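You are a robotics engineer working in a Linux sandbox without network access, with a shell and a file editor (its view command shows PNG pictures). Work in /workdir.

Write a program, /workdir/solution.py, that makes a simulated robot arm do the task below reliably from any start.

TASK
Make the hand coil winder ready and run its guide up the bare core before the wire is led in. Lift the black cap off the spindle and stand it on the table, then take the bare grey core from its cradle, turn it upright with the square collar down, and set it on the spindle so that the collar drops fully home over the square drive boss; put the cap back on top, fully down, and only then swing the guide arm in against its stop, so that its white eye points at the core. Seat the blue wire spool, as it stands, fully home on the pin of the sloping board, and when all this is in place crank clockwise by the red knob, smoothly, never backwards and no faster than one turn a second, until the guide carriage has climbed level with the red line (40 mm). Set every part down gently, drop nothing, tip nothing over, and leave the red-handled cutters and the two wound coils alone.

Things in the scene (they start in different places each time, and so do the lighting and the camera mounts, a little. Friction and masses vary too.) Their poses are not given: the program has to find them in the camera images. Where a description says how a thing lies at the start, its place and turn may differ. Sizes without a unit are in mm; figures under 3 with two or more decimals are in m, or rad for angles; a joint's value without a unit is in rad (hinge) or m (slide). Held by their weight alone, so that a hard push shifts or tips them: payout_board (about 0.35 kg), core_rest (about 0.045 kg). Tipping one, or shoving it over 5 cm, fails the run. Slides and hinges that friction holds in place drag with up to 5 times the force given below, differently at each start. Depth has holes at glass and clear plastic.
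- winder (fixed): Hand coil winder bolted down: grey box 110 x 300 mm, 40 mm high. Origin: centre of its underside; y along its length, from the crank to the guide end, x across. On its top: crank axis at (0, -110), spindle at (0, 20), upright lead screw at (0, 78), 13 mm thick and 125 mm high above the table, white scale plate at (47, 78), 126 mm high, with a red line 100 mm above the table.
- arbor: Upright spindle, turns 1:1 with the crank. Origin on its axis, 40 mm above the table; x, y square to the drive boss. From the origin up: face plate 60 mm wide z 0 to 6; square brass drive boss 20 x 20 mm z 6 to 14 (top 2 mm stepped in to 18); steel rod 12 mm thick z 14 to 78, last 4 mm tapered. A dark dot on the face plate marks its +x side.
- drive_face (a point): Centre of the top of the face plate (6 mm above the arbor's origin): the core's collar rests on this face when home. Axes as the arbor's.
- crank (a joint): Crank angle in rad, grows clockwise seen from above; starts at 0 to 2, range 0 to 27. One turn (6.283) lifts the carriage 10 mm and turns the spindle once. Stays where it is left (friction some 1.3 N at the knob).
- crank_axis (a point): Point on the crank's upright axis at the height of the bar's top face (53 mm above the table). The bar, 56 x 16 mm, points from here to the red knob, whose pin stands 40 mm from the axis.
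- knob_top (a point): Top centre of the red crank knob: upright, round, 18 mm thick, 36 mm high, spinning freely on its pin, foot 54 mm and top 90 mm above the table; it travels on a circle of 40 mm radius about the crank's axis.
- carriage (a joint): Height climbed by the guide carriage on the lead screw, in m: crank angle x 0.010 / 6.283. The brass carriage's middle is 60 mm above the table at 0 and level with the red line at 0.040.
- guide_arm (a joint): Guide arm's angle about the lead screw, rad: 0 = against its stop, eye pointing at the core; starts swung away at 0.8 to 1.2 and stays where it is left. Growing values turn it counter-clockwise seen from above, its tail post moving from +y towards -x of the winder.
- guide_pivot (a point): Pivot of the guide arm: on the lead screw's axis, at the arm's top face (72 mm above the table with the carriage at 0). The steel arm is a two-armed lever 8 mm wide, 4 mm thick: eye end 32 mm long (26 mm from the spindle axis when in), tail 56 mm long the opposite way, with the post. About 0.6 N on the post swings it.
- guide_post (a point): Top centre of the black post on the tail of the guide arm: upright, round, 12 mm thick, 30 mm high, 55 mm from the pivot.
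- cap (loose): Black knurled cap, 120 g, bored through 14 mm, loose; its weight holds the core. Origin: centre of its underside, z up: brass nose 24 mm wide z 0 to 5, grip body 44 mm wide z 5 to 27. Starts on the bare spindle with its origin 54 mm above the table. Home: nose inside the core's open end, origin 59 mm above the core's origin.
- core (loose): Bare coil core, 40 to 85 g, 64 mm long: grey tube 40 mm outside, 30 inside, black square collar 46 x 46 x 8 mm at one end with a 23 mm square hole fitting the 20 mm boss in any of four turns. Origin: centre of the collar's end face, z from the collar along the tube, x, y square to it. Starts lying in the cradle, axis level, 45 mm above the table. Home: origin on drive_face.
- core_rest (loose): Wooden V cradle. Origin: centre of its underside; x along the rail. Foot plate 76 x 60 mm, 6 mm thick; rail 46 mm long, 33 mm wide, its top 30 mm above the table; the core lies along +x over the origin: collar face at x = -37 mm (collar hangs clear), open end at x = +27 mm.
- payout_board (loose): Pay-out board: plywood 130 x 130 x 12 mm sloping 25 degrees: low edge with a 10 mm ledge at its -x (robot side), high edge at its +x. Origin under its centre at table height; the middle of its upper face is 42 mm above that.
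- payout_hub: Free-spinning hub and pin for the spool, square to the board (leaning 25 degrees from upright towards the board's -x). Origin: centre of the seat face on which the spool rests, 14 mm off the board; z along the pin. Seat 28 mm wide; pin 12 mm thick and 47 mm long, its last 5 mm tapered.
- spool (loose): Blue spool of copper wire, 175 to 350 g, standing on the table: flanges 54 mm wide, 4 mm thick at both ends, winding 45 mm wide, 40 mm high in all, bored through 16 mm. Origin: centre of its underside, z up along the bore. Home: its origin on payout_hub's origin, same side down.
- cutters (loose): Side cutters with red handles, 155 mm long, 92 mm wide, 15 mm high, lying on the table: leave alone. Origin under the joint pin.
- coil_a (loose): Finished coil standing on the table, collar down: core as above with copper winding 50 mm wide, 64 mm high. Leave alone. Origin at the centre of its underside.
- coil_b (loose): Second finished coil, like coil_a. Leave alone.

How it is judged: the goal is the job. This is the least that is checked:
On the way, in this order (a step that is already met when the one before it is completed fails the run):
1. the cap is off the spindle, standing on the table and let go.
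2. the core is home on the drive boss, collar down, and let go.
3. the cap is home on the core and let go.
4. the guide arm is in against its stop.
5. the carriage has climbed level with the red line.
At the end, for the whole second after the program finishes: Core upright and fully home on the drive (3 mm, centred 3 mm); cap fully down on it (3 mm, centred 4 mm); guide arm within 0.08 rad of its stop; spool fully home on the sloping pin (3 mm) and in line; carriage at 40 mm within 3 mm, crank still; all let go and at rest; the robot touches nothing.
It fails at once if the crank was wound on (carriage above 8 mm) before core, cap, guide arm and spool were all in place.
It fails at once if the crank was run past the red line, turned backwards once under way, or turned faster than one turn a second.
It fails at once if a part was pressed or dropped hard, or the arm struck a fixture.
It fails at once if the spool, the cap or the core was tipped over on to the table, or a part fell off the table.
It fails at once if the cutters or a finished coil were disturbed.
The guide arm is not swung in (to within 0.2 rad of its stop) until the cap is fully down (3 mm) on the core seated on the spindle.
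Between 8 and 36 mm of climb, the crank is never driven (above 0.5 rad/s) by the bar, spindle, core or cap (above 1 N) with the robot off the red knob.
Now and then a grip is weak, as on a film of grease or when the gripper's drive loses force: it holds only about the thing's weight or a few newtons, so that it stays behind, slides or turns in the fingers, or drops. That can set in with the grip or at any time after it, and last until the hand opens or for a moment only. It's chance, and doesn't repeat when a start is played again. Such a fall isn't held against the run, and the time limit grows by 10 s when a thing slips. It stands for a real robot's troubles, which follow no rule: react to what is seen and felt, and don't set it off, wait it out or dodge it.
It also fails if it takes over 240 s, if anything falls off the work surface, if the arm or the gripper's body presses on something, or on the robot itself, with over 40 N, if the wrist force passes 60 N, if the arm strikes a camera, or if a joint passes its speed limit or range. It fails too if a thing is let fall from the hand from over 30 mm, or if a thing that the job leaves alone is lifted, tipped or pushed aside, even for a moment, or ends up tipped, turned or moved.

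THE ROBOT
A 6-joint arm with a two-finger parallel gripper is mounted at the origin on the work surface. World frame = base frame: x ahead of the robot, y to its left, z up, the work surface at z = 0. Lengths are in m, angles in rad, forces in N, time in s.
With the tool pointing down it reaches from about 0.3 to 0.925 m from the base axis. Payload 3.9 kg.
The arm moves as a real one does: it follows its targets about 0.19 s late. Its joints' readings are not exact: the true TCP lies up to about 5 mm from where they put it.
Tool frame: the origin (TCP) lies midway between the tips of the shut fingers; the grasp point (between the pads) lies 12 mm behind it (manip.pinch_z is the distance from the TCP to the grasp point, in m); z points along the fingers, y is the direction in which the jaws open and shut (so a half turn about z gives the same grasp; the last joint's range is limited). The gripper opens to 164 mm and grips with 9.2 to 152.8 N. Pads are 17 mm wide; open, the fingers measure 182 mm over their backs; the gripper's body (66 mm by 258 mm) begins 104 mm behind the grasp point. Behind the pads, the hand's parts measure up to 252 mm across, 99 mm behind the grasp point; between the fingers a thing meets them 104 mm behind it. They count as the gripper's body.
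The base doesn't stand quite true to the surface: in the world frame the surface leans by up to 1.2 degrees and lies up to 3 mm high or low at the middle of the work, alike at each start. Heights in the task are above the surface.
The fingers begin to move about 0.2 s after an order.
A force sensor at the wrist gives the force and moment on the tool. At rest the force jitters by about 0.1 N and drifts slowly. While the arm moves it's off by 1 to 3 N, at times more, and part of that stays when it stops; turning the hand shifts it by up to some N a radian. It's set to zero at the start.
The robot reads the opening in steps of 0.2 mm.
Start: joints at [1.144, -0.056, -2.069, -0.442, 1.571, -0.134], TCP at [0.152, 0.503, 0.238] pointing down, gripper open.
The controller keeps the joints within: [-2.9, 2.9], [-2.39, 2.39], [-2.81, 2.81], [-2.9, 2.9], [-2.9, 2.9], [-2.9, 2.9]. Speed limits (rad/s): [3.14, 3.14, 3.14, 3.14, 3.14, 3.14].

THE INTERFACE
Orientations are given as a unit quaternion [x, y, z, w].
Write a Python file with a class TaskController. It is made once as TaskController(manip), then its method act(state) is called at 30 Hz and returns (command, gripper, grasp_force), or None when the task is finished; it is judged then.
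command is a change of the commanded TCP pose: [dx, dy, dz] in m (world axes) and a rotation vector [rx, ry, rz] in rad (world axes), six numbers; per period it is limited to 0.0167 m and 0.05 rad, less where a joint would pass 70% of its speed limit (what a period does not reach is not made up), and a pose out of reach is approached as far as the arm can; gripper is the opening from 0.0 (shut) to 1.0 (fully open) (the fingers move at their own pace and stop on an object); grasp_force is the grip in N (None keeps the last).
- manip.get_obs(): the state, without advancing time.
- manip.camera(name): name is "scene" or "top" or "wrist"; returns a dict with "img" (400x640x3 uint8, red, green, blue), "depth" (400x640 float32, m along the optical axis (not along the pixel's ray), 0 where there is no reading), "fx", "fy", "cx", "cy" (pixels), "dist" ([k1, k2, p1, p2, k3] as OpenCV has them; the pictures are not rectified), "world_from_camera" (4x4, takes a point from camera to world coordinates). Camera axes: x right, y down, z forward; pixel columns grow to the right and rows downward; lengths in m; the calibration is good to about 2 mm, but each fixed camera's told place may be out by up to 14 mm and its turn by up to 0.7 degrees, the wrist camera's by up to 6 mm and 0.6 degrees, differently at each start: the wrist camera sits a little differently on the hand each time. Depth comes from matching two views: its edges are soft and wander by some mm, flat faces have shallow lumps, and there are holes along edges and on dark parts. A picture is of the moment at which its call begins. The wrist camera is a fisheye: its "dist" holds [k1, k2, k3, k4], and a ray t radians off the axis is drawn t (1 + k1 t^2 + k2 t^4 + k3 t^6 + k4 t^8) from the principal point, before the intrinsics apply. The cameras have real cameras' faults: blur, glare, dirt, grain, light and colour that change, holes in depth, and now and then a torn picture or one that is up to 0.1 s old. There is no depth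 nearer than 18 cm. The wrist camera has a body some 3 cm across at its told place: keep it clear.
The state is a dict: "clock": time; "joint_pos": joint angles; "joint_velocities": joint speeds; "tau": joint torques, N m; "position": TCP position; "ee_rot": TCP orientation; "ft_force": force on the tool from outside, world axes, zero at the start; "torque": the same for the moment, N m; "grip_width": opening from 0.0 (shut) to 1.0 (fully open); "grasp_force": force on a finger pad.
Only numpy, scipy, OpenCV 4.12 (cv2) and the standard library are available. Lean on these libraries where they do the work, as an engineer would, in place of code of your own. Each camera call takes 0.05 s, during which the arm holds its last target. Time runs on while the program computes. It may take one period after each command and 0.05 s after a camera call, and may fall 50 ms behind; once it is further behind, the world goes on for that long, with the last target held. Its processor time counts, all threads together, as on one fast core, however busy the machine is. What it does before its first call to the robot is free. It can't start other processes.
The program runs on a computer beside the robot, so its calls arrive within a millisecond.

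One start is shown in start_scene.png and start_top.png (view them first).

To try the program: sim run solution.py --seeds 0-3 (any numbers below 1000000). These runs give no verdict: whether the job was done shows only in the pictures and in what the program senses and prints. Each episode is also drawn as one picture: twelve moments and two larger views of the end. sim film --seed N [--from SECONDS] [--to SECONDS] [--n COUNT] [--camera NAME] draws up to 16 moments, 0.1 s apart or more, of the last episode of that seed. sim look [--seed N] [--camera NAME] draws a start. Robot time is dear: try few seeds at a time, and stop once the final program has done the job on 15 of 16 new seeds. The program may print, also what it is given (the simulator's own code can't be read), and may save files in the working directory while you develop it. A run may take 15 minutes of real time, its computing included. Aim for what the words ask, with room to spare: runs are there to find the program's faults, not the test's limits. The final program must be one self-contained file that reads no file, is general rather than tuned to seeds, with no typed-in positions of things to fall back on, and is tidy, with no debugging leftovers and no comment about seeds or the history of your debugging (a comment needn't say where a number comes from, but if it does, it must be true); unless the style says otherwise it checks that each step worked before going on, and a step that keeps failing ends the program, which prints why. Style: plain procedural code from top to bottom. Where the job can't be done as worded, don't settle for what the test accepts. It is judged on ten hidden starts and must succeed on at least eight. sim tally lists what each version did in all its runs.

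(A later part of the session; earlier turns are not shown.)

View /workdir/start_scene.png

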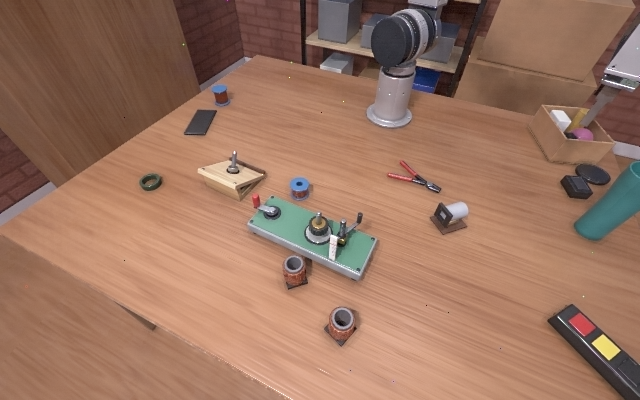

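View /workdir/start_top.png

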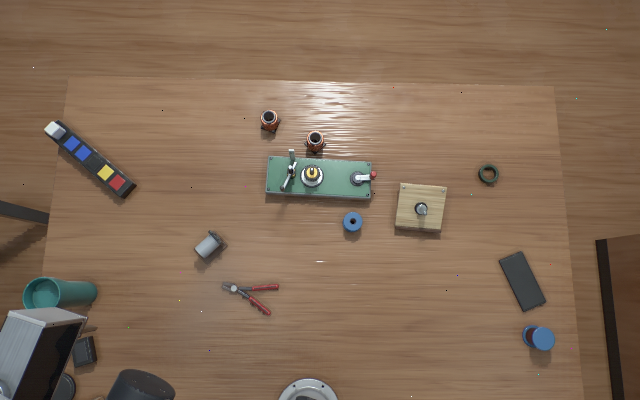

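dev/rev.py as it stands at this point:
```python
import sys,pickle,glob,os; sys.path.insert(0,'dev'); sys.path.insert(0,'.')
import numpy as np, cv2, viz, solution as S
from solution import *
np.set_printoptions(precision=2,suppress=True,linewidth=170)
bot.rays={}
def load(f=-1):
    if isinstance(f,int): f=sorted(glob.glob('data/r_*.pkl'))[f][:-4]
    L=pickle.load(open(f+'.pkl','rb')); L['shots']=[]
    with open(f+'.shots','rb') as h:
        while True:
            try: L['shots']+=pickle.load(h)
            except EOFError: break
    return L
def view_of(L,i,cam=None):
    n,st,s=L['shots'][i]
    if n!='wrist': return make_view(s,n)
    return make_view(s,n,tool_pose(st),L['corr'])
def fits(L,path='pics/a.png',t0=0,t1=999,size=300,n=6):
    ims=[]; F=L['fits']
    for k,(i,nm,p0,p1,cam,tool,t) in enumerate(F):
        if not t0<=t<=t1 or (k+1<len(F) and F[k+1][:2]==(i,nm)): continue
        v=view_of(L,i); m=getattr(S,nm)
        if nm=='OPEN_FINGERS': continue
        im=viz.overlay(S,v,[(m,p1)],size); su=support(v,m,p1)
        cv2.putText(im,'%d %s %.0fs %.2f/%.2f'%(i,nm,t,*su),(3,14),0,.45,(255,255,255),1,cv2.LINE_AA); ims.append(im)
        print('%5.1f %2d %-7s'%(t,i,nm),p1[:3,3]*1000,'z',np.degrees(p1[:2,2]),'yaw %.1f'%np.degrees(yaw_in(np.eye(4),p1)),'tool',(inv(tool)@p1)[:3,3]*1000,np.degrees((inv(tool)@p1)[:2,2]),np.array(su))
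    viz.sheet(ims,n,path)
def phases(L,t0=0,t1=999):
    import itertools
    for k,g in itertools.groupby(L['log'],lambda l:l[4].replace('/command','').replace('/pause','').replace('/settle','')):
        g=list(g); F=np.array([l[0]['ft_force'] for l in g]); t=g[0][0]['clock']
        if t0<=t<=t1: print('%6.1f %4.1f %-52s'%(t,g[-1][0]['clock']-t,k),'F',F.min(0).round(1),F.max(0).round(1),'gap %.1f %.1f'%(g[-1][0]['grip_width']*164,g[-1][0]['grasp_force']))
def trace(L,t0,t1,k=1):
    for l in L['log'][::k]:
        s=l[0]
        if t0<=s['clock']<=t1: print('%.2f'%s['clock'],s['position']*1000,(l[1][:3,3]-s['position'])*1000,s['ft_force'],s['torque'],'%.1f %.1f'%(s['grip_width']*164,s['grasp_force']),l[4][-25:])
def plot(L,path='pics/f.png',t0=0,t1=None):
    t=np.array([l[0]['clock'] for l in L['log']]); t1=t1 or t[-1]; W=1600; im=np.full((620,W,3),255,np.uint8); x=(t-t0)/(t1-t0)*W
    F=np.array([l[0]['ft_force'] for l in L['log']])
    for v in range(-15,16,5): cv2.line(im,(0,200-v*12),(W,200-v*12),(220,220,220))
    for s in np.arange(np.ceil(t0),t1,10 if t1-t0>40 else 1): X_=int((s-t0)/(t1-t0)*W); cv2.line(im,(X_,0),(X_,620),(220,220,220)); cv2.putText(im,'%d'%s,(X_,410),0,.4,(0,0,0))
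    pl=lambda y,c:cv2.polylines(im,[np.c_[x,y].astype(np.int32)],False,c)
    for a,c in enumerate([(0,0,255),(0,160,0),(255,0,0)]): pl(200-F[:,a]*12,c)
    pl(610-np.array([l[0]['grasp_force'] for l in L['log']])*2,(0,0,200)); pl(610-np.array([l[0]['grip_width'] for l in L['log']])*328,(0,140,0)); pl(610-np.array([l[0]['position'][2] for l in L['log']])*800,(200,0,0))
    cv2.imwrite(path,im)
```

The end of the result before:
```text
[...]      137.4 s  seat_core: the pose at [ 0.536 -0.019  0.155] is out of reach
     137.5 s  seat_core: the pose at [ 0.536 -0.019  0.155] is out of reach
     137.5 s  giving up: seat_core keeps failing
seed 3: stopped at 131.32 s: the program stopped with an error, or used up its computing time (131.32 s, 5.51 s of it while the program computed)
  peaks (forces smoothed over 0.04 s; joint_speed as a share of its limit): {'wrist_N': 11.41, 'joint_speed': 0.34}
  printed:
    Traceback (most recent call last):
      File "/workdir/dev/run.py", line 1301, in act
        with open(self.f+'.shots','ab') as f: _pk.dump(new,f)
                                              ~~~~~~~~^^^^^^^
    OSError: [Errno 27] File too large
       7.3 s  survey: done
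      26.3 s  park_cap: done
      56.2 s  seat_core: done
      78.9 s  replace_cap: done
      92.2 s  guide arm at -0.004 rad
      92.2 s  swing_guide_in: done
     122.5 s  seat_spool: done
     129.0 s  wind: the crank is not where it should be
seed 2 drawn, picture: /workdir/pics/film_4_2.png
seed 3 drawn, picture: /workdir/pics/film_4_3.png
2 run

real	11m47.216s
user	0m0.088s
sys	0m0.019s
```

```bash
cd /workdir; ls -la data; df -h . | tail -1; python3 - <<'EOF'
s=open('dev/rev.py').read()
s=s.replace("except EOFError: break","except Exception: break")
open('dev/rev.py','w').write(s)
EOF
python3 -c "
exec(open('dev/rev.py').read())
for k in (-2,-1):
    L=load(k); print(L['notes'],len(L['shots']),L['log'][-1][0]['clock'])
    if 'slipped' in str(L['notes']):
        fits(L,size=240,n=8); plot(L); trace(L,14.5,17.8,2)
"
```

View /workdir/pics/film_4_2.png

View /workdir/pics/a.png

View /workdir/pics/f.png

```text
total 206244
drwxr-xr-x 2 agent agent     4096 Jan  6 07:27 .
drwxr-xr-x 5 agent agent     4096 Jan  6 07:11 ..
-rw-r--r-- 1 agent agent 36456668 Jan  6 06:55 p1_1799218514.pkl
-rw-r--r-- 1 agent agent  1398041 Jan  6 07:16 r_1799219633_342691.pkl
-rw-r--r-- 1 agent agent 34066593 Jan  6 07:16 r_1799219633_342691.shots
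-rw-r--r-- 1 agent agent  2339713 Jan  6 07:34 r_1799220426_375547.pkl
-rw-r--r-- 1 agent agent 67108864 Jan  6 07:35 r_1799220426_375547.shots
-rw-r--r-- 1 agent agent  2679110 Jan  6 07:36 r_1799220462_347536.pkl
-rw-r--r-- 1 agent agent 67108864 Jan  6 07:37 r_1799220462_347536.shots
/dev/vda        252G  1.9G   80G   3% /
[(7.2833, 'survey: done'), (26.275, 'park_cap: done'), (56.1667, 'seat_core: done'), (78.8667, 'replace_cap: done'), (92.25, 'guide arm at -0.004 rad'), (92.25, 'swing_guide_in: done')] 32 114.5083
[(6.8583, 'survey: done'), (17.4917, 'park_cap: the cap slipped out of the fingers'), (38.1417, 'park_cap: done'), (48.2333, 'seat_core: the core is not where it should be'), (93.2833, 'seat_core: the core does not go home')] 37 132.7167
  6.9  1 WINDER  [594.89 -11.7    2.13] z [-0.32  0.46] yaw -7.2 tool [ 65.01  45.27 208.38] [-0.29 -0.42] [0.76 0.  ]
  6.9  1 CRANK   [ 580.92 -121.08   56.06] z [-0.32  0.46] yaw -67.0 tool [ 62.59 155.51 154.45] [-0.29 -0.42] [0.68 0.08]
  8.9  3 CAP     [597.29   8.62  55.64] z [-0.32  0.46] yaw -67.1 tool [20.04 -0.23 86.41] [-0.01  0.01] [0.71 0.04]
 10.1  4 CAP     [597.27   8.29  55.5 ] z [-0.32  0.48] yaw -67.5 tool [ 0.3  -0.06 56.08] [-0.    0.01] [0.64 0.02]
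 15.8  5 CAP     [597.51   8.72  62.31] z [-0.4   0.18] yaw -67.5 tool [-0.5  -0.31  6.03] [0.3  0.06] [0.55 0.  ]
 19.7  6 CAP     [597.72   7.9   55.81] z [-0.32  0.46] yaw -67.5 tool [ 31.27  -1.23 114.2 ] [-0.    0.01] [0.72 0.05]
 21.1  7 CAP     [597.71   7.71  55.6 ] z [-0.32  0.47] yaw -67.6 tool [20.18  0.17 86.39] [ 0.01 -0.03] [0.68 0.04]
 22.2  8 CAP     [597.71   7.47  55.53] z [-0.32  0.48] yaw -67.5 tool [ 0.36 -0.05 56.07] [-0.02  0.  ] [0.64 0.02]
 28.0  9 CAP     [597.6    8.4   62.85] z [-0.24  0.16] yaw -67.6 tool [-0.6  -0.27  6.05] [ 0.31 -0.1 ] [0.57 0.  ]
 33.2 10 CAP     [480.11  44.92  41.47] z [-0.3  0.5] yaw -113.4 tool [-0.5  -0.27  5.96] [0.26 0.01] [0.73 0.  ]
 34.3 11 CAP     [480.18  45.    11.21] z [-0.52  0.39] yaw -113.6 tool [-0.67 -0.29  5.95] [0.49 0.04] [0.72 0.  ]
 38.1 12 CAP     [480.41  44.61   1.03] z [-0.32  0.47] yaw -113.3 tool [-0.93 -0.8  65.56] [0.49 0.04] [0.86 0.02]
 47.0 13 CORE    [426.07 266.29  43.23] z [ 28.12 -49.9 ] yaw 19.2 tool [ 50.41 -10.32 100.3 ] [-38.47  14.24] [0.45 0.05]
 48.2 14 CORE    [425.3  266.62  43.35] z [ 28.46 -49.71] yaw -131.6 tool [30.37 -0.41 68.51] [-40.7   0.4] [0.42 0.07]
 57.0 15 CORE    [425.82 267.81  44.51] z [ 28.34 -49.8 ] yaw 29.3 tool [ 29.01   0.25 125.69] [ 45.83 -34.38] [0.45 0.07]
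 58.2 16 CORE    [458.58 210.74  44.97] z [-28.46  49.72] yaw -35.7 tool [ 55.32 -18.81 125.14] [-45.74  34.51] [0.56 0.02]
 63.3 17 CORE    [458.28 210.99  44.35] z [-28.41  49.76] yaw 32.6 tool [48.93  0.24 98.52] [-40.15  -0.05] [0.6 0. ]
 64.5 18 CORE    [458.48 210.91  44.5 ] z [-28.54  49.68] yaw 31.8 tool [30.08 -0.2  68.15] [-40.52   0.14] [0.58 0.  ]
 70.3 19 CORE    [458.69 210.92  51.41] z [-28.46  49.73] yaw 15.5 tool [29.65 -0.26 18.22] [-40.65  -0.08] [0.53 0.  ]
 75.9 20 CORE    [596.52   9.5  135.9 ] z [-0.25  0.14] yaw 23.3 tool [29.86 -0.03 18.31] [-40.61  -0.41] [0.53 0.  ]
 75.9 20 WINDER  [595.44 -11.71   1.16] z [-0.23  0.43] yaw -7.3 tool [132.49 -17.51 106.44] [-40.71  -0.16] [0.51 0.  ]
 75.9 20 ARBOR   [597.73   8.4   41.02] z [-0.23  0.43] yaw -70.2 tool [96.85 -0.45 85.51] [-40.71  -0.16] [0.81 0.  ]
 79.7 21 CORE    [597.54   8.72 106.88] z [-0.32  0.54] yaw 19.6 tool [29.84 -0.16 18.37] [-40.57  -0.27] [0.53 0.  ]
 79.7 21 WINDER  [595.25 -11.68   1.04] z [-0.24  0.42] yaw -7.2 tool [111.59 -16.89  86.63] [-40.59  -0.41] [0.55 0.  ]
 79.7 21 ARBOR   [597.59   8.41  40.87] z [-0.24  0.42] yaw -67.2 tool [76.72  0.55 64.84] [-40.59  -0.41] [0.71 0.  ]
 82.9 22 CORE    [597.48   8.63  59.86] z [-0.17  0.41] yaw 23.0 tool [29.91 -0.15 18.38] [-40.62  -0.3 ] [0.53 0.  ]
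 82.9 22 WINDER  [592.07 -13.9    0.89] z [-0.23  0.43] yaw -7.3 tool [ 81.69 -17.92  50.28] [-40.59  -0.26] [0.58 0.04]
 82.9 22 ARBOR   [594.47   6.24  40.65] z [-0.23  0.43] yaw -68.9 tool [46.15 -0.9  29.31] [-40.59  -0.26] [0.25 0.05]
 85.9 23 CORE    [594.73   6.25  54.6 ] z [-0.54  0.59] yaw 21.2 tool [29.79 -0.29 18.48] [-40.46  -0.03] [0.54 0.  ]
 85.9 23 WINDER  [592.02 -13.94   0.91] z [-0.24  0.41] yaw -7.2 tool [ 75.05 -17.35  49.43] [-40.61  -0.3 ] [0.59 0.04]
 85.9 23 ARBOR   [593.66   6.06  40.85] z [-0.24  0.41] yaw -66.3 tool [40.31  0.12 27.4 ] [-40.61  -0.3 ] [0.16 0.06]
 88.6 24 CORE    [593.42   6.22  54.87] z [0.02 0.31] yaw 23.8 tool [29.91 -0.16 18.41] [-40.61  -0.23] [0.53 0.  ]
 88.6 24 WINDER  [591.97 -14.42   0.91] z [-0.24  0.43] yaw -7.2 tool [ 75.04 -17.95  49.82] [-40.48  -0.02] [0.58 0.04]
 88.6 24 ARBOR   [593.41   4.55  41.05] z [-0.24  0.43] yaw -62.8 tool [40.19 -1.56 27.7 ] [-40.48  -0.02] [0.14 0.08]
 91.4 25 CORE    [593.45   4.52  54.75] z [-0.31  0.38] yaw 27.0 tool [29.92 -0.15 18.4 ] [-40.54  -0.26] [0.54 0.  ]
 91.4 25 WINDER  [592.03 -14.43   0.94] z [-0.22  0.44] yaw -7.3 tool [ 75.22 -15.64  49.44] [-40.62  -0.25] [0.57 0.04]
 91.4 25 ARBOR   [592.68   3.63  41.07] z [-0.22  0.44] yaw -64.0 tool [40.38 -0.41 27.28] [-40.62  -0.25] [0.12 0.09]
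 93.3 26 CORE    [593.4    4.34  58.59] z [-1.38 -0.07] yaw 26.0 tool [29.17 -0.19 19.06] [-39.66  -0.19] [0.52 0.  ]
 93.3 26 WINDER  [592.01 -14.79   0.92] z [-0.23  0.44] yaw -7.3 tool [ 77.02 -15.98  53.05] [-40.57  -0.24] [0.59 0.04]
 93.3 26 ARBOR   [593.58   3.57  40.84] z [-0.23  0.44] yaw -62.9 tool [41.87 -0.74 31.48] [-40.57  -0.24] [0.17 0.07]
101.8 27 CORE    [705.   -46.16  43.73] z [0.09 1.67] yaw 82.4 tool [29.8  -0.19 18.39] [-40.53  -0.27] [0.54 0.  ]
102.8 28 CORE    [704.9  -45.29  13.08] z [0.03 0.55] yaw 82.5 tool [29.96 -0.12 18.43] [-40.61  -0.33] [0.54 0.  ]
106.8 29 CORE    [705.33 -45.6    1.46] z [-0.11  0.59] yaw 82.5 tool [30.3  -0.69 78.13] [-40.72  -0.16] [0.6 0. ]
108.9 30 CORE    [705.22 -45.6    1.45] z [-0.1   0.58] yaw 82.2 tool [49.67  0.24 98.56] [-40.49  -0.03] [0.61 0.  ]
110.1 31 CORE    [705.33 -45.5    1.35] z [-0.11  0.6 ] yaw 82.3 tool [29.79 -0.03 68.32] [-40.54   0.  ] [0.61 0.  ]
115.9 32 CORE    [705.48 -45.12   8.41] z [-0.06  0.57] yaw 82.2 tool [29.33 -0.31 18.14] [-40.51  -0.03] [0.53 0.  ]
121.2 33 CORE    [596.56   9.21 136.32] z [-0.27  0.33] yaw 23.1 tool [29.22 -0.18 17.93] [-40.5   -0.18] [0.53 0.  ]
121.2 33 WINDER  [595.38 -11.74   1.22] z [-0.23  0.43] yaw -7.3 tool [131.71 -17.53 106.76] [-40.55  -0.1 ] [0.51 0.  ]
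121.2 33 ARBOR   [597.73   8.39  41.01] z [-0.23  0.43] yaw -69.4 tool [96.21 -0.42 85.76] [-40.55  -0.1 ] [0.81 0.  ]
125.0 34 CORE    [597.69   8.76 106.96] z [-0.4   0.53] yaw 20.4 tool [29.12 -0.3  18.02] [-40.4   -0.04] [0.53 0.  ]
125.0 34 WINDER  [595.26 -11.7    0.99] z [-0.24  0.42] yaw -7.2 tool [111.   -17.29  86.28] [-40.48  -0.19] [0.55 0.  ]
125.0 34 ARBOR   [597.6    8.44  40.88] z [-0.24  0.42] yaw -69.3 tool [76.01  0.21 64.58] [-40.48  -0.19] [0.7 0. ]
128.1 35 CORE    [597.48   8.59  59.94] z [-0.18  0.51] yaw 20.8 tool [29.16 -0.35 17.94] [-40.47   0.04] [0.52 0.  ]
128.1 35 WINDER  [592.11 -13.58   0.89] z [-0.25  0.41] yaw -7.2 tool [ 80.2  -18.55  50.66] [-40.4   -0.04] [0.59 0.04]
128.1 35 ARBOR   [596.08   7.47  40.62] z [-0.25  0.41] yaw -68.1 tool [44.02 -0.71 30.41] [-40.4   -0.04] [0.3 0. ]
131.3 36 CORE    [596.32   7.54  52.59] z [-0.35  0.46] yaw 21.9 tool [29.22 -0.37 18.03] [-40.44   0.13] [0.53 0.  ]
131.3 36 WINDER  [592.13 -13.69   0.9 ] z [-0.24  0.42] yaw -7.2 tool [ 74.34 -18.03  46.2 ] [-40.5    0.04] [0.58 0.04]
131.3 36 ARBOR   [597.07   8.18  40.79] z [-0.24  0.42] yaw -65.7 tool [36.91  0.03 27.03] [-40.5    0.04] [0.21 0.  ]
14.54 [597.19   8.3   61.4 ] [0.05 0.04 0.1 ] [-0.46 -0.06 -0.15] [-0.02  0.04  0.  ] 43.0 30.0 /grasp/close_jaws/command
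14.61 [597.18   8.3   61.4 ] [0.05 0.04 0.1 ] [-0.34 -0.07 -0.09] [-0.02  0.03 -0.  ] 43.0 30.0 /grasp/close_jaws/command
14.68 [597.18   8.3   61.4 ] [0.05 0.04 0.1 ] [-0.37 -0.02 -0.21] [-0.02  0.03 -0.  ] 43.0 30.0 /grasp/close_jaws/command
14.74 [597.18   8.31  61.4 ] [0.05 0.03 0.1 ] [-0.37 -0.02 -0.09] [-0.02  0.03  0.01] 43.0 30.0 /grasp/close_jaws/command
14.81 [597.18   8.3   61.4 ] [0.05 0.04 0.1 ] [-0.37 -0.06 -0.2 ] [-0.02  0.03  0.01] 43.0 30.0 /grasp/close_jaws/command
14.88 [597.19   8.3   61.4 ] [0.05 0.04 0.1 ] [-0.37 -0.05 -0.17] [-0.03  0.03  0.  ] 43.0 30.0 /grasp/close_jaws/command
14.94 [597.19   8.3   61.4 ] [0.05 0.04 0.77] [-0.35 -0.06 -0.13] [-0.02  0.03  0.01] 43.0 30.0 rk_cap/take/slide/command
15.01 [597.18   8.3   61.4 ] [0.04 0.06 2.27] [-0.36 -0.03 -0.12] [-0.02  0.03  0.01] 43.0 30.0 rk_cap/take/slide/command
15.07 [597.17   8.31  61.41] [0.04 0.07 3.93] [ 0.29 -0.11 -0.5 ] [-0.02 -0.09  0.01] 43.0 30.0 rk_cap/take/slide/command
15.14 [596.63   8.36  61.58] [0.57 0.03 5.42] [-0.35  0.04 -1.37] [-0.01  0.01 -0.  ] 43.0 30.0 rk_cap/take/slide/command
15.21 [596.04   8.42  62.36] [ 1.15 -0.02  5.91] [-0.41  0.56 -1.9 ] [-0.01  0.04 -0.  ] 43.0 30.0 rk_cap/take/slide/command
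15.28 [596.01   8.43  63.86] [ 1.19 -0.03  4.64] [-0.92  0.04 -1.38] [-0.01  0.02  0.  ] 43.0 30.0 rk_cap/take/slide/command
15.34 [596.38   8.39  65.6 ] [0.82 0.01 2.9 ] [-0.28  0.34 -0.51] [-0.02  0.    0.01] 43.0 30.0 rk_cap/take/slide/command
15.41 [596.69   8.35  66.85] [0.51 0.04 1.65] [-0.01 -0.08 -0.47] [-0.01  0.01 -0.01] 43.0 30.0 rk_cap/take/slide/command
15.47 [596.84   8.34  67.54] [0.36 0.06 0.96] [-0.51 -0.13 -0.48] [-0.01  0.01 -0.  ] 43.0 30.0 rk_cap/take/slide/command
15.54 [596.9    8.34  67.88] [0.29 0.06 0.62] [-0.48  0.13 -0.97] [-0.02  0.01  0.  ] 43.0 30.0 look/settle/pause/command
15.61 [596.96   8.33  68.07] [0.24 0.07 0.43] [-0.43  0.12 -0.8 ] [-0.02  0.01 -0.  ] 43.0 30.0 look/settle/pause/command
15.68 [596.99   8.32  68.17] [0.2  0.07 0.33] [-0.26  0.29 -1.03] [-0.02  0.01 -0.  ] 43.0 30.0 look/settle/pause/command
15.74 [597.03   8.32  68.24] [0.16 0.08 0.26] [-0.35  0.16 -0.97] [-0.02  0.01 -0.  ] 43.0 30.0 look/settle/pause/command
15.81 [597.06   8.32  68.28] [ 0.04 -0.    0.28] [-0.35  0.2  -1.11] [-0.01  0.01  0.  ] 43.0 30.0 rk_cap/take/slide/command
16.02 [597.11   8.31  68.36] [-0.01  0.01  1.32] [-0.44  0.14 -1.  ] [-0.02  0.01 -0.  ] 43.0 30.0 rk_cap/take/slide/command
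16.09 [597.09   8.32  68.49] [0.   0.02 3.19] [-0.51  0.45 -1.17] [-0.02  0.01 -0.  ] 43.0 30.0 rk_cap/take/slide/command
16.16 [597.04   8.32  69.02] [0.03 0.04 5.32] [-0.61  0.09 -1.71] [-0.01  0.01  0.  ] 43.0 30.0 rk_cap/take/slide/command
16.23 [597.02   8.32  70.22] [0.04 0.06 6.78] [-0.19 -0.3  -1.52] [-0.01  0.01  0.01] 43.0 30.0 rk_cap/take/slide/command
16.29 [597.05   8.32  72.1 ] [-0.01  0.09  7.57] [ 0.06  0.09 -1.51] [-0.01  0.01 -0.  ] 43.0 30.0 rk_cap/take/slide/command
16.36 [597.1    8.31  74.41] [-0.07  0.12  7.93] [ 0.15 -0.13 -0.99] [-0.02  0.   -0.  ] 43.0 30.0 rk_cap/take/slide/command
16.43 [597.14   8.31  76.92] [-0.13  0.14  8.09] [-0.06  0.08 -1.42] [-0.02  0.   -0.  ] 43.0 30.0 rk_cap/take/slide/command
16.49 [597.15   8.31  79.5 ] [-0.15  0.16  8.17] [-0.05 -0.8  -1.43] [-0.02  0.01  0.01] 43.0 30.0 rk_cap/take/slide/command
16.56 [597.13   8.31  82.12] [-0.15  0.18  8.22] [-0.25 -0.64 -1.24] [-0.02  0.    0.  ] 43.0 30.0 rk_cap/take/slide/command
16.62 [597.12   8.31  84.75] [-0.15  0.2   8.25] [-0.54  0.35 -1.54] [-0.02  0.    0.  ] 43.0 30.0 rk_cap/take/slide/command
16.69 [597.09   8.38  87.39] [-0.14  0.15  8.28] [-0.71  0.11 -1.67] [-0.01 -0.   -0.  ] 43.0 30.0 rk_cap/take/slide/command
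16.76 [597.06   8.45  90.04] [-0.12  0.1   8.31] [-1.03 -0.63 -0.98] [-0.01  0.    0.01] 43.0 30.0 rk_cap/take/slide/command
16.82 [597.04   8.51  92.69] [-0.12  0.06  8.32] [-0.79 -0.19 -0.95] [-0.01  0.01  0.  ] 43.0 30.0 rk_cap/take/slide/command
16.89 [597.02   8.56  95.35] [-0.11  0.03  8.33] [-0.76 -0.47 -0.45] [-0.02  0.01  0.  ] 43.0 30.0 rk_cap/take/slide/command
16.96 [597.     8.61  98.01] [-0.11  0.01  8.34] [ 0.05  0.29 -1.29] [-0.01  0.01  0.  ] 43.0 30.0 rk_cap/take/slide/command
17.02 [596.98   8.64 100.66] [-0.1  -0.01  8.34] [ 0.41  0.09 -1.39] [-0.02  0.01  0.  ] 43.0 30.0 rk_cap/take/slide/command
17.09 [596.97   8.67 103.33] [-0.1  -0.01  8.35] [-0.22  0.63 -1.14] [-0.01  0.   -0.  ] 43.0 30.0 rk_cap/take/slide/command
17.16 [596.95   8.7  105.99] [-0.1  -0.02  8.35] [-1.24 -0.03 -0.87] [-0.01  0.01 -0.  ] 43.0 30.0 rk_cap/take/slide/command
17.23 [596.94   8.74 108.66] [-0.1  -0.03  8.35] [-0.4   0.44 -1.44] [-0.01  0.    0.  ] 42.8 11.4 rk_cap/take/slide/command
17.29 [596.95   8.76 111.35] [-0.13 -0.03  8.33] [-0.11  0.24 -0.88] [-0.01  0.01  0.  ] 42.8 9.3 rk_cap/take/slide/command
17.36 [596.94   8.78 114.03] [-0.14 -0.03  8.31] [-0.38  0.81 -1.03] [-0.01  0.01  0.  ] 42.5 9.2 rk_cap/take/slide/command
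17.43 [597.01   8.79 116.78] [-0.22 -0.02  8.23] [-0.22  0.38 -0.46] [-0.01 -0.    0.  ] 27.5 0.0 rk_cap/take/slide/command
17.49 [597.04   8.81 119.5 ] [-0.26 -0.03  6.84] [-0.14 -0.37 -0.38] [-0.02  0.    0.01] 9.0 0.0 d/open_jaws/pause/command
17.56 [596.96   8.84 122.08] [-0.18 -0.06  4.26] [0.02 0.32 0.31] [-0.01  0.01  0.01] 2.2 0.0 d/open_jaws/pause/command
17.62 [597.05   8.85 124.22] [-0.27 -0.07  2.12] [-0.15 -0.34  0.96] [-0.02  0.01  0.  ] 0.4 0.0 d/open_jaws/pause/command
17.69 [597.03   8.86 125.39] [-0.25 -0.08  0.95] [-0.32 -0.09  0.31] [-0.02  0.01 -0.01] 0.4 0.0 d/open_jaws/pause/command
17.76 [596.91   8.87 125.88] [-0.13 -0.09  0.46] [-0.43 -0.09 -0.17] [-0.01  0.02 -0.  ] 5.6 0.0 d/open_jaws/pause/command
```

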